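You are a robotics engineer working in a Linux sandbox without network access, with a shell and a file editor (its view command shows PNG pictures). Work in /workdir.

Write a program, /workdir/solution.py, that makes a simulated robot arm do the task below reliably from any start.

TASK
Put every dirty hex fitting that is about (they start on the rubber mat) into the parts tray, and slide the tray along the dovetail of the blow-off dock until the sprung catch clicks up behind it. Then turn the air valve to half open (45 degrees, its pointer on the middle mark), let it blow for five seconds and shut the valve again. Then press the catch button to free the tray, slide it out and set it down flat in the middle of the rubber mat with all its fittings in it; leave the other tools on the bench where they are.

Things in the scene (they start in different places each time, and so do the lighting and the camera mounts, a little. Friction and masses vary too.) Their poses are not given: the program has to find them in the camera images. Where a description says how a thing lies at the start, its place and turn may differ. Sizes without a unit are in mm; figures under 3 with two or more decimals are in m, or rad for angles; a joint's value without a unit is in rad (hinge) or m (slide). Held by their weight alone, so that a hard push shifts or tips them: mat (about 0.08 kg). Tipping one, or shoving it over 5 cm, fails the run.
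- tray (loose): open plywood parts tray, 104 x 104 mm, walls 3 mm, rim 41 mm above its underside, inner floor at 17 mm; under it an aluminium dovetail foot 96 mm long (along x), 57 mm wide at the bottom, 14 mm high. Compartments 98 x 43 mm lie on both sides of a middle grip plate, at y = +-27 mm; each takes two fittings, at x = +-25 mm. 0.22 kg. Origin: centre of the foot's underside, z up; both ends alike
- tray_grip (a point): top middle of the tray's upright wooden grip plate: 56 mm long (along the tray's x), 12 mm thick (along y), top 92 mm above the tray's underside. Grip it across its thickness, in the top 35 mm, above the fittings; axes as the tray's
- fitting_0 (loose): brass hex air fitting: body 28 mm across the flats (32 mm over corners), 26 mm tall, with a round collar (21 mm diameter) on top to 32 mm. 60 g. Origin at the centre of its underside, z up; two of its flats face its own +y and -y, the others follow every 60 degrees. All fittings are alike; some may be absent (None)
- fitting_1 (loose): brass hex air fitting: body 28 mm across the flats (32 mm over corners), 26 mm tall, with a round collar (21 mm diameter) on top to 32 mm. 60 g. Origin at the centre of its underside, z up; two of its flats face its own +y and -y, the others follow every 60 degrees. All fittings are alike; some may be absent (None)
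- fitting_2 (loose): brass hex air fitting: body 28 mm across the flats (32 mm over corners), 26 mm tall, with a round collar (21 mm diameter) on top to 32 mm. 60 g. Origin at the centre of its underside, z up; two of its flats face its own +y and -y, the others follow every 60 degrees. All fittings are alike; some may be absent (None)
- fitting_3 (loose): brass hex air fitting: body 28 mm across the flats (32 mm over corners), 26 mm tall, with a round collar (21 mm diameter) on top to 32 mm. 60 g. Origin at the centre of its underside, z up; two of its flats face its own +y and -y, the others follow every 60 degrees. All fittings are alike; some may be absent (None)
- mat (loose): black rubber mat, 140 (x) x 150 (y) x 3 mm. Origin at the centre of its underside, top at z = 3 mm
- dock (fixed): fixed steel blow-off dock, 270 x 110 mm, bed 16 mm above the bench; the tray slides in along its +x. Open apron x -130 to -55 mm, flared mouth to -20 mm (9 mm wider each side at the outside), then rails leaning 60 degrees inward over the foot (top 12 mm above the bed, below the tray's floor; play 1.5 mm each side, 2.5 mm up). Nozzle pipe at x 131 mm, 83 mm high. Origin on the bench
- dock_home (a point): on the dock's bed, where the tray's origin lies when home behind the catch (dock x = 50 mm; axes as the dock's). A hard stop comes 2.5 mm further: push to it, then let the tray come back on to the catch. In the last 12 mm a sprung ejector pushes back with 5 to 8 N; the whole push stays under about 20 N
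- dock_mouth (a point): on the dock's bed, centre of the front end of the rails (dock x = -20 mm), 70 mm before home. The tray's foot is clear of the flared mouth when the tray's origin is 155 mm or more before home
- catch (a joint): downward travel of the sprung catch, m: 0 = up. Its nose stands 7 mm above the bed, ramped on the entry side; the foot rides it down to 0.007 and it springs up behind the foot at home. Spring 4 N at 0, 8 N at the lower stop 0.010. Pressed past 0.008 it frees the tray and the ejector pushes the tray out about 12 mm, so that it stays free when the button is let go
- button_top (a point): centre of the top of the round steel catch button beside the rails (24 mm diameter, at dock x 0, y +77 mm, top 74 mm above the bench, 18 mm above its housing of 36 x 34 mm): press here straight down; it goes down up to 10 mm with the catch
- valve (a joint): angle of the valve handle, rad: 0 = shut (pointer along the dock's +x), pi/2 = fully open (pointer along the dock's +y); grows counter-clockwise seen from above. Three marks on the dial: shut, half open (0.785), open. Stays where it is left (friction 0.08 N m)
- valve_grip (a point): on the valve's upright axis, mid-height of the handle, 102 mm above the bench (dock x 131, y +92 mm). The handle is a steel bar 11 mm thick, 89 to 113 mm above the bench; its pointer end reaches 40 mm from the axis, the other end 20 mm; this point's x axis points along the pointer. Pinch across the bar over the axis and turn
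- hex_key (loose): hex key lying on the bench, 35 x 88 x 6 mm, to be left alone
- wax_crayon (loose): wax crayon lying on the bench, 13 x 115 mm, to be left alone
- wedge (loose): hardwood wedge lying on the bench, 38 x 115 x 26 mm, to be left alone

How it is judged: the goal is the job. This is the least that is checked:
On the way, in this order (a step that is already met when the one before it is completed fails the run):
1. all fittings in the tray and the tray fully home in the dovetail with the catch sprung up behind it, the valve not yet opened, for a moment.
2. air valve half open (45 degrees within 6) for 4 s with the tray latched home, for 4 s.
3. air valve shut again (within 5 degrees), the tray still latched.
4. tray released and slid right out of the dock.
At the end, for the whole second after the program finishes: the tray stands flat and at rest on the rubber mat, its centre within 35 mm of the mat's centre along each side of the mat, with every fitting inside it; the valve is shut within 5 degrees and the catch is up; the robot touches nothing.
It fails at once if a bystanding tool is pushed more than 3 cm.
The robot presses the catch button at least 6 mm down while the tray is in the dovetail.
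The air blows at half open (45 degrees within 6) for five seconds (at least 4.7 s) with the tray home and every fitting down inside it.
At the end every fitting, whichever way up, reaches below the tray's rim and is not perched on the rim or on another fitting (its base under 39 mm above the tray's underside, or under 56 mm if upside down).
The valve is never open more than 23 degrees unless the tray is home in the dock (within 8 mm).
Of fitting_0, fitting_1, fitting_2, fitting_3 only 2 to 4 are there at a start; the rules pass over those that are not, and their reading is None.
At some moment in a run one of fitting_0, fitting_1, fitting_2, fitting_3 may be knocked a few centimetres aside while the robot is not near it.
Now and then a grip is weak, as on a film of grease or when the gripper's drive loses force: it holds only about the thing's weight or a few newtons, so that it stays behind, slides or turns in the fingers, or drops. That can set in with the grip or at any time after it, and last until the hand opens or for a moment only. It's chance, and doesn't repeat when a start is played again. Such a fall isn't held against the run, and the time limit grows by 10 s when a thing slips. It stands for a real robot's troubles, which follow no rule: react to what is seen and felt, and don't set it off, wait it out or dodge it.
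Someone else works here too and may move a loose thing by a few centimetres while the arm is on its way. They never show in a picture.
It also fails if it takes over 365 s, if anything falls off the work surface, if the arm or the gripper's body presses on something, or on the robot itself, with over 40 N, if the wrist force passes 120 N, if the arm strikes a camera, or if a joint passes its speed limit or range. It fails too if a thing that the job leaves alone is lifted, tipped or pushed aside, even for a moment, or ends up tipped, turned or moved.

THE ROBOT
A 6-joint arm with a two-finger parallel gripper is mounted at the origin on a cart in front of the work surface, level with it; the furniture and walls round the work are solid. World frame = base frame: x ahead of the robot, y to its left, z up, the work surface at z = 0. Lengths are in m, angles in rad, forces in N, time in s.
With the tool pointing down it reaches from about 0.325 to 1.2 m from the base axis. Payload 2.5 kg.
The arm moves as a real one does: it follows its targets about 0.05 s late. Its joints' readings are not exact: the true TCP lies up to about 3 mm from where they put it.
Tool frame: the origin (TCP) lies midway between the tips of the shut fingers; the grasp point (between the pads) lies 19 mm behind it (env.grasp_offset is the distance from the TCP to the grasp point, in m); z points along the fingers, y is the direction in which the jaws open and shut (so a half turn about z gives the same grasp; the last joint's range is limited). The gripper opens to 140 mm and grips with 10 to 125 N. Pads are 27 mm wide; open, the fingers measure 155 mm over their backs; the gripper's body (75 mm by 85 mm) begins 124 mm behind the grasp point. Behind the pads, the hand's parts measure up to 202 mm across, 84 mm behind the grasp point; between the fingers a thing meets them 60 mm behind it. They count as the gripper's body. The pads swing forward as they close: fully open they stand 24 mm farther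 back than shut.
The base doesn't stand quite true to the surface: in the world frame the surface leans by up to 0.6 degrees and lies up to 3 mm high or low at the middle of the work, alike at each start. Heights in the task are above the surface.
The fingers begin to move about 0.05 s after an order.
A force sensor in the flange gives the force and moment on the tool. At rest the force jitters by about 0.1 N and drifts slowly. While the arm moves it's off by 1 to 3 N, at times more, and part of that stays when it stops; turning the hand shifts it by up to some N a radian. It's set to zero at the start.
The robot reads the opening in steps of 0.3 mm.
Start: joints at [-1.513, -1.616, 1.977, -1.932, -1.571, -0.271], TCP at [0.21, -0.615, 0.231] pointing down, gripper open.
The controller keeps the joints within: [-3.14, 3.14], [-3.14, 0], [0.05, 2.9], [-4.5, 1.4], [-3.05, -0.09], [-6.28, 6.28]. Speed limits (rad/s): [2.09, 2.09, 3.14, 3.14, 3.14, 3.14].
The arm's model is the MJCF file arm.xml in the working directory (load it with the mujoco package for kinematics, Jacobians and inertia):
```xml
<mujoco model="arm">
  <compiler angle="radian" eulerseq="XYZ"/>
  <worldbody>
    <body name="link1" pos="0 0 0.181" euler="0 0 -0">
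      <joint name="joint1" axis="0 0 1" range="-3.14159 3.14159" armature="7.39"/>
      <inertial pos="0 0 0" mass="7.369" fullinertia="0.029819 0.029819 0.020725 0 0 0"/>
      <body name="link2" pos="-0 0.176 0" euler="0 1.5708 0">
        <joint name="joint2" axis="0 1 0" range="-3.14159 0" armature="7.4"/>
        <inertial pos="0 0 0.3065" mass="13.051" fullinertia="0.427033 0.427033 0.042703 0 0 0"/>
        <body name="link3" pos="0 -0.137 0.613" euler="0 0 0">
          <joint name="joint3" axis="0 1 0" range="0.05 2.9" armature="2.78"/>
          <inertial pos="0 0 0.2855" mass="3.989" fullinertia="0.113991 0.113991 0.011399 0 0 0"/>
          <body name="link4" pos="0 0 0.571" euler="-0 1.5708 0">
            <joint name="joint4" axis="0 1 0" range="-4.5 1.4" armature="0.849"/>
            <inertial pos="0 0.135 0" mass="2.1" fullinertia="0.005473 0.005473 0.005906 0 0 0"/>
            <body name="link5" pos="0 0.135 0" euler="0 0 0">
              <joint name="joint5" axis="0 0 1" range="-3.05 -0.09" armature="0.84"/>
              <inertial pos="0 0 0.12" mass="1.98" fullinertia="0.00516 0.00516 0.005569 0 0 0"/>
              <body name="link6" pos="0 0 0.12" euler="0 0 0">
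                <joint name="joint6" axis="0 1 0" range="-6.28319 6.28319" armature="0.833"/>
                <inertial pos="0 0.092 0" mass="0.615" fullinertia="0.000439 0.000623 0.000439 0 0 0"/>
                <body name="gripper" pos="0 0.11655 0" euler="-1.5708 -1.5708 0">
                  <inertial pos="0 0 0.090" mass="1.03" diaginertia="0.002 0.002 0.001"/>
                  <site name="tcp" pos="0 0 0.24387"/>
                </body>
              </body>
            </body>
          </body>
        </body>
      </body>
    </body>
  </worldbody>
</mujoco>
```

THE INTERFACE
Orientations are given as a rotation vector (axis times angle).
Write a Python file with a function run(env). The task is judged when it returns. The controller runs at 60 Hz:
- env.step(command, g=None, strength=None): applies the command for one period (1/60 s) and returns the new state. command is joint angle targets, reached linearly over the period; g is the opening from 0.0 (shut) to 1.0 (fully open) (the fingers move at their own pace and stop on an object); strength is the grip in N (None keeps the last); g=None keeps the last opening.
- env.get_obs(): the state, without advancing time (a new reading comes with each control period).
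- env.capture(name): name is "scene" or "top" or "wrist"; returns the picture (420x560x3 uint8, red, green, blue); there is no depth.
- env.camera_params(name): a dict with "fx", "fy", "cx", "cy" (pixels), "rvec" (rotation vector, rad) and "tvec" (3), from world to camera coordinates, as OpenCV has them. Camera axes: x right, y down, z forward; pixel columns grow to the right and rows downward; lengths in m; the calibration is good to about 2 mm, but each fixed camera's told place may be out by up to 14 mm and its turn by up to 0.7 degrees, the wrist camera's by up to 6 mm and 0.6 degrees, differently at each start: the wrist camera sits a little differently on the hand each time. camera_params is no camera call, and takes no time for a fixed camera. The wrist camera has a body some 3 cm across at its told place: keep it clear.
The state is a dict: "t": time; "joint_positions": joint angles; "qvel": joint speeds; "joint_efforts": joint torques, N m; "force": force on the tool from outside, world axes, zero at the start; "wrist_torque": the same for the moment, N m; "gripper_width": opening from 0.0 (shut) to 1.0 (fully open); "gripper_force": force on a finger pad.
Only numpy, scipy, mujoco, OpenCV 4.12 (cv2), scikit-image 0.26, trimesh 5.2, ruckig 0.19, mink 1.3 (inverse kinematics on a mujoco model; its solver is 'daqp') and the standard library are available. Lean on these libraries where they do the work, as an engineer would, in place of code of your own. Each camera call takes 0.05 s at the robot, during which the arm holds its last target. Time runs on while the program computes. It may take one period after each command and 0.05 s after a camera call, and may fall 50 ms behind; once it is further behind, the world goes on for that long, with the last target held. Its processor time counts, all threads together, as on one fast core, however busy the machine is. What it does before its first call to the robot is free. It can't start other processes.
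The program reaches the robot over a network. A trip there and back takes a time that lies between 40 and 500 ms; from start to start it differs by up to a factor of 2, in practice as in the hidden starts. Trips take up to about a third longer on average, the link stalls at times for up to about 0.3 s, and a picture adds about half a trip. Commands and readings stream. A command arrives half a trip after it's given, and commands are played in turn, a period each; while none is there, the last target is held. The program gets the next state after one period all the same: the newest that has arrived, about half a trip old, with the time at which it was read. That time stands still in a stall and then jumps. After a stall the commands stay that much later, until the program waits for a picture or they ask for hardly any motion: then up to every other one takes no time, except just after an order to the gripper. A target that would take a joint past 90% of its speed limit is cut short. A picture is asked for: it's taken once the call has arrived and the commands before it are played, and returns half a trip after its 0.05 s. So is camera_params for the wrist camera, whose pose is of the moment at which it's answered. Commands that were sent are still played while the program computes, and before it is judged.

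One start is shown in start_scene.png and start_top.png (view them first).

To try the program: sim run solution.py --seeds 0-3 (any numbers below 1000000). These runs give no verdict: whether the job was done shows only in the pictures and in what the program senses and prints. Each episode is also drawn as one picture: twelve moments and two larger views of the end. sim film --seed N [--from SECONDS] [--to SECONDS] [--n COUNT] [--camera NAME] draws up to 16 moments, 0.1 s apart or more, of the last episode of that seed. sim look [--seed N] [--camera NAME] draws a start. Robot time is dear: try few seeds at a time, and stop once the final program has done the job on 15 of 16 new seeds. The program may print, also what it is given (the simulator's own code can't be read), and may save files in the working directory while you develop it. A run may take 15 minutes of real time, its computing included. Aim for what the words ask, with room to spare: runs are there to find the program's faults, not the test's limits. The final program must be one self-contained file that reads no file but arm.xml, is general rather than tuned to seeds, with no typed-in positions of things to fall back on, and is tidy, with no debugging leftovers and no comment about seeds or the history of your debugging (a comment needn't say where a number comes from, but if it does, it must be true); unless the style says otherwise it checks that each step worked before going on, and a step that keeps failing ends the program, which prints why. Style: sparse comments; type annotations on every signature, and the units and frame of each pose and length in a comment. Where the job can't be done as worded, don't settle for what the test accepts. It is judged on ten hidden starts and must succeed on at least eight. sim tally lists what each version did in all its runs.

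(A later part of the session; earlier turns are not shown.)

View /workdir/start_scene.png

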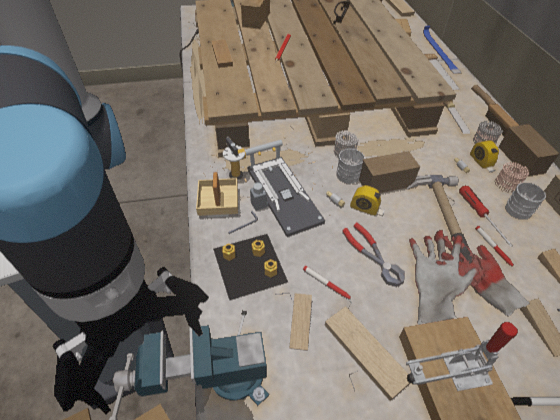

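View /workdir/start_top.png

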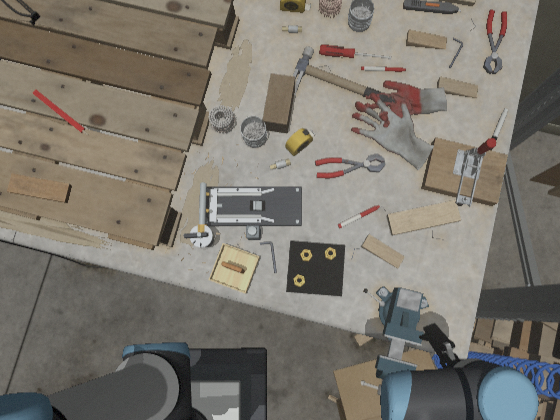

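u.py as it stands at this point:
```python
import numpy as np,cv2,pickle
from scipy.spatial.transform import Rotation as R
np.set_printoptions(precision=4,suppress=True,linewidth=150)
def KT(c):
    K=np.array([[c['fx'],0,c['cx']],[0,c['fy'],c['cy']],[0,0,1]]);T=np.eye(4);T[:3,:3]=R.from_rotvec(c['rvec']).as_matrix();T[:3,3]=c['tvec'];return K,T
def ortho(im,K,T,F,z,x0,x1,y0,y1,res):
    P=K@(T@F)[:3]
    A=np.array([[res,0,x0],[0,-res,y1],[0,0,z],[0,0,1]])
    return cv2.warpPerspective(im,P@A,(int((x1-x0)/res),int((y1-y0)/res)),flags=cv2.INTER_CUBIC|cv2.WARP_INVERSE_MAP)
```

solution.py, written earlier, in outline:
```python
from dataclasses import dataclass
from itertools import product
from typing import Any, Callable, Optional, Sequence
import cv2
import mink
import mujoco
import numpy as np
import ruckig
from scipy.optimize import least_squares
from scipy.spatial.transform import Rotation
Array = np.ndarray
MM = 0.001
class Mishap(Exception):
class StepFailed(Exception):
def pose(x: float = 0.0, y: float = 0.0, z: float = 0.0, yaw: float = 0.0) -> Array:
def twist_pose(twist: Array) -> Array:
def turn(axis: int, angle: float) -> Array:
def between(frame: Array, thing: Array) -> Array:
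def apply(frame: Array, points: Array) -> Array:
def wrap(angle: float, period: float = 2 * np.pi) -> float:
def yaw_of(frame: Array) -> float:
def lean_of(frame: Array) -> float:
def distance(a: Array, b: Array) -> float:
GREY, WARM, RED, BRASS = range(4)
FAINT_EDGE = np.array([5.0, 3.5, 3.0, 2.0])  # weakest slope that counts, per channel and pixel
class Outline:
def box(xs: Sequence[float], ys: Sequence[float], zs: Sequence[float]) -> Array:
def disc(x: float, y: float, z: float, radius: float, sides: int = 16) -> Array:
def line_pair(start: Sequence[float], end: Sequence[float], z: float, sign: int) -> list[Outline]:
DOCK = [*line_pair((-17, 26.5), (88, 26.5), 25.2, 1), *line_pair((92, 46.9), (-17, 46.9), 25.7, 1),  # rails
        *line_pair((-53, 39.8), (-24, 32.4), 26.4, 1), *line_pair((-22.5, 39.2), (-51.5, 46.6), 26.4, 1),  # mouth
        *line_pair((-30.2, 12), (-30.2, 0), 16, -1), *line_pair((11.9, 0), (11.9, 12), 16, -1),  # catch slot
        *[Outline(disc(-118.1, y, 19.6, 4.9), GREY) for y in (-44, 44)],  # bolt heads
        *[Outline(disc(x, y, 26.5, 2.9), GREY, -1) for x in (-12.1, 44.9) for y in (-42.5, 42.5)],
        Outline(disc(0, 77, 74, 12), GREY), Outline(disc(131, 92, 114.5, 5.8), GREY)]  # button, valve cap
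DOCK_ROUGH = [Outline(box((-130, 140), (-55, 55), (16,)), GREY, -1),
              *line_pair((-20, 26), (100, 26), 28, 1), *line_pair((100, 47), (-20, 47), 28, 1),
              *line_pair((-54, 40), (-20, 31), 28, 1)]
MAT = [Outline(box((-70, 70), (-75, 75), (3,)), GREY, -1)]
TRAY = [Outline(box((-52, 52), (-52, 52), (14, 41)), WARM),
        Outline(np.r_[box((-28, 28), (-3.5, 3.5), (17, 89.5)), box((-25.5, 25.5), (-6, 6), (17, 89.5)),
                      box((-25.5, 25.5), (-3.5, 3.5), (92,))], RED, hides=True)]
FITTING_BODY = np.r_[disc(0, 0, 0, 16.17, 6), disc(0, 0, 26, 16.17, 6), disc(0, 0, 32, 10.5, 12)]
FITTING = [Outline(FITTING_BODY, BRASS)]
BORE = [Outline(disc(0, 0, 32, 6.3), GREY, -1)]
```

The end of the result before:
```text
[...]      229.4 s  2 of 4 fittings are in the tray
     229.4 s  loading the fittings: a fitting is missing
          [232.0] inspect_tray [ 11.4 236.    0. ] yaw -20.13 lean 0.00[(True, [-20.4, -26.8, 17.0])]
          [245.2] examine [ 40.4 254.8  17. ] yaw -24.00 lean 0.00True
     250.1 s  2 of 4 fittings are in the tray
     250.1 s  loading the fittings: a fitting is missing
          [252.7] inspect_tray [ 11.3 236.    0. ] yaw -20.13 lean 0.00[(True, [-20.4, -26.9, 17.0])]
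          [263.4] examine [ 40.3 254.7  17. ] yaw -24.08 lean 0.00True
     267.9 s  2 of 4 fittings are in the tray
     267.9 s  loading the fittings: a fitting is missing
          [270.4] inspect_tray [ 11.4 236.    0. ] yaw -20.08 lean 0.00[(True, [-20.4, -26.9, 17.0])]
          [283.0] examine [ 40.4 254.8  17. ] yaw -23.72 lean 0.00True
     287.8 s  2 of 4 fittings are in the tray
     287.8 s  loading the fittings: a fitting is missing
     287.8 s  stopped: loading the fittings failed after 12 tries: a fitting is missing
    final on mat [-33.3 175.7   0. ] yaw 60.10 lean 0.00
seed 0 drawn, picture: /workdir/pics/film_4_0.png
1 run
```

View /workdir/pics/film_4_0.png

```bash
cd /workdir; ls -la d; cat > rec.py <<'E'
import pickle,numpy as np,glob
raw=open(sorted(glob.glob('d/r_*'))[0],'rb').read()
import pickletools,io
ims=[];k=0;N=420*560*3
import struct
tag=struct.pack('<I',N)
while True:
    k=raw.find(tag,k)
    if k<0: break
    s=k+4 if raw[k-1]==ord('B') else k+8 if raw[k-1] in (0x96,0x8e) else None
    if s and s+N<=len(raw): ims.append(np.frombuffer(raw[s:s+N],np.uint8).reshape(420,560,3)); k=s+N
    else: k+=1
print(len(ims)); np.save('d/ims.npy',ims)
E
python rec.py; python -c "
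from u import *
from solution import *
I=np.load('d/ims.npy');g=np.array([0.9703,0.9892,1.0434],np.float32)
rows=[]
for i in (5,8,16,17,18,26):
    c=split_channels(I[i],g)[...,3]; m=cv2.applyColorMap(np.clip(c*5,0,255).astype(np.uint8),cv2.COLORMAP_TURBO); m[abs(c-31)<.7]=255
    rows.append(np.hstack([I[i][:300,100:460,::-1],m[:300,100:460]]))
cv2.imwrite('m.png',cv2.resize(np.hstack([np.vstack(rows[:3]),np.vstack(rows[3:])]),None,fx=1.35,fy=1.35))"
```

View /workdir/m.png

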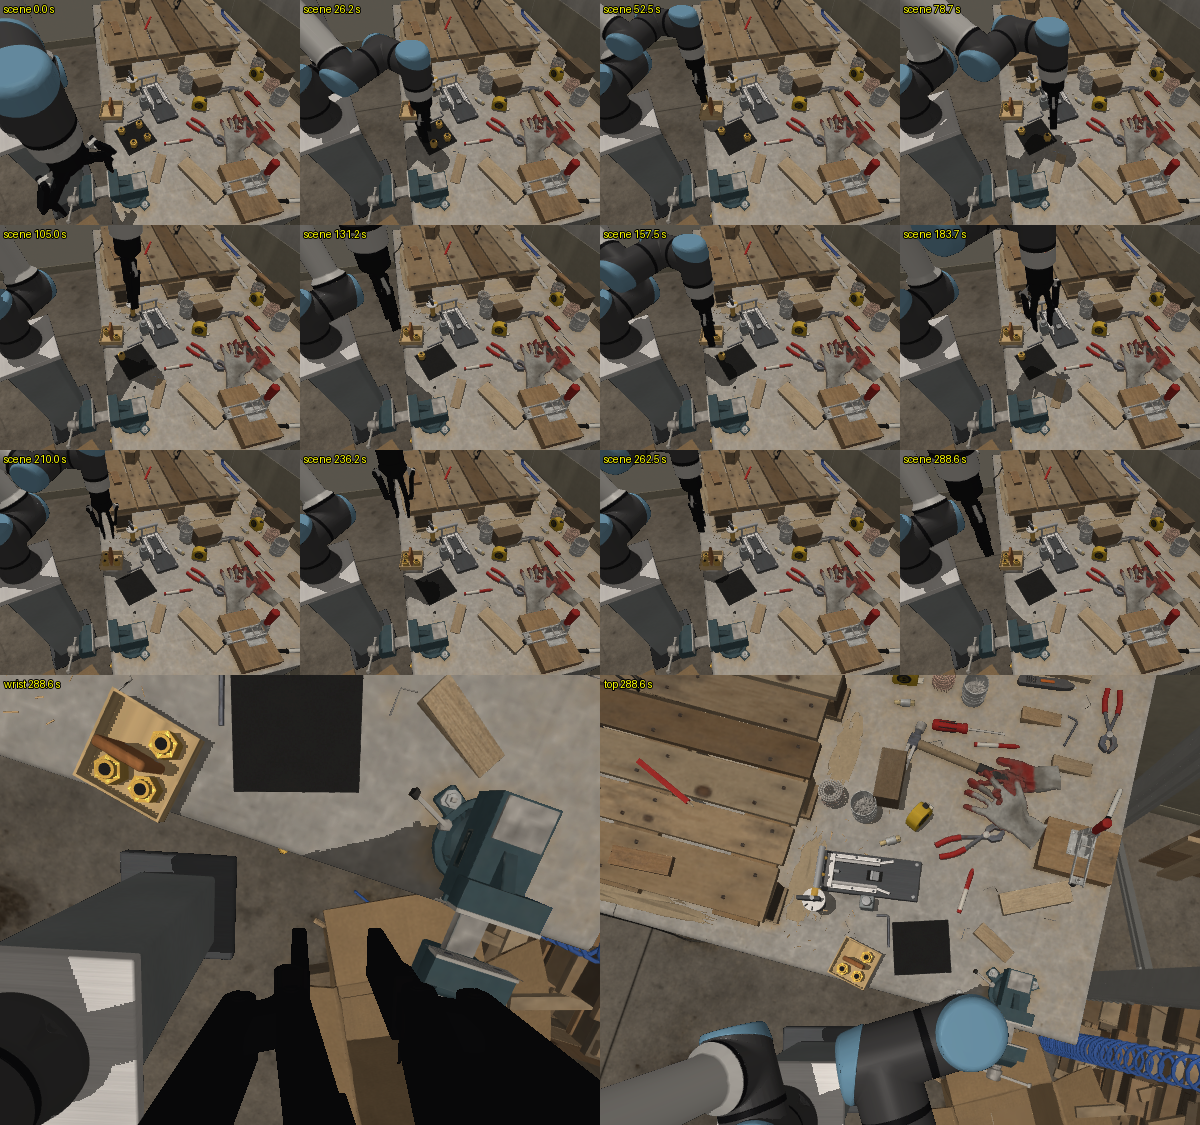

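```text
total 86936
drwxr-xr-x 2 agent agent     4096 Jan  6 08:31 .
drwxr-xr-x 4 agent agent     4096 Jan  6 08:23 ..
-rw-r--r-- 1 agent agent      256 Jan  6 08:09 X.npy
-rw-r--r-- 1 agent agent  2117632 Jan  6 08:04 p0.pkl
-rw-r--r-- 1 agent agent  8475666 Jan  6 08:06 p1_0.pkl
-rw-r--r-- 1 agent agent 11301158 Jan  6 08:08 p2_0.pkl
-rw-r--r-- 1 agent agent 67108864 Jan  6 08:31 r_224284325.pkl
95
```

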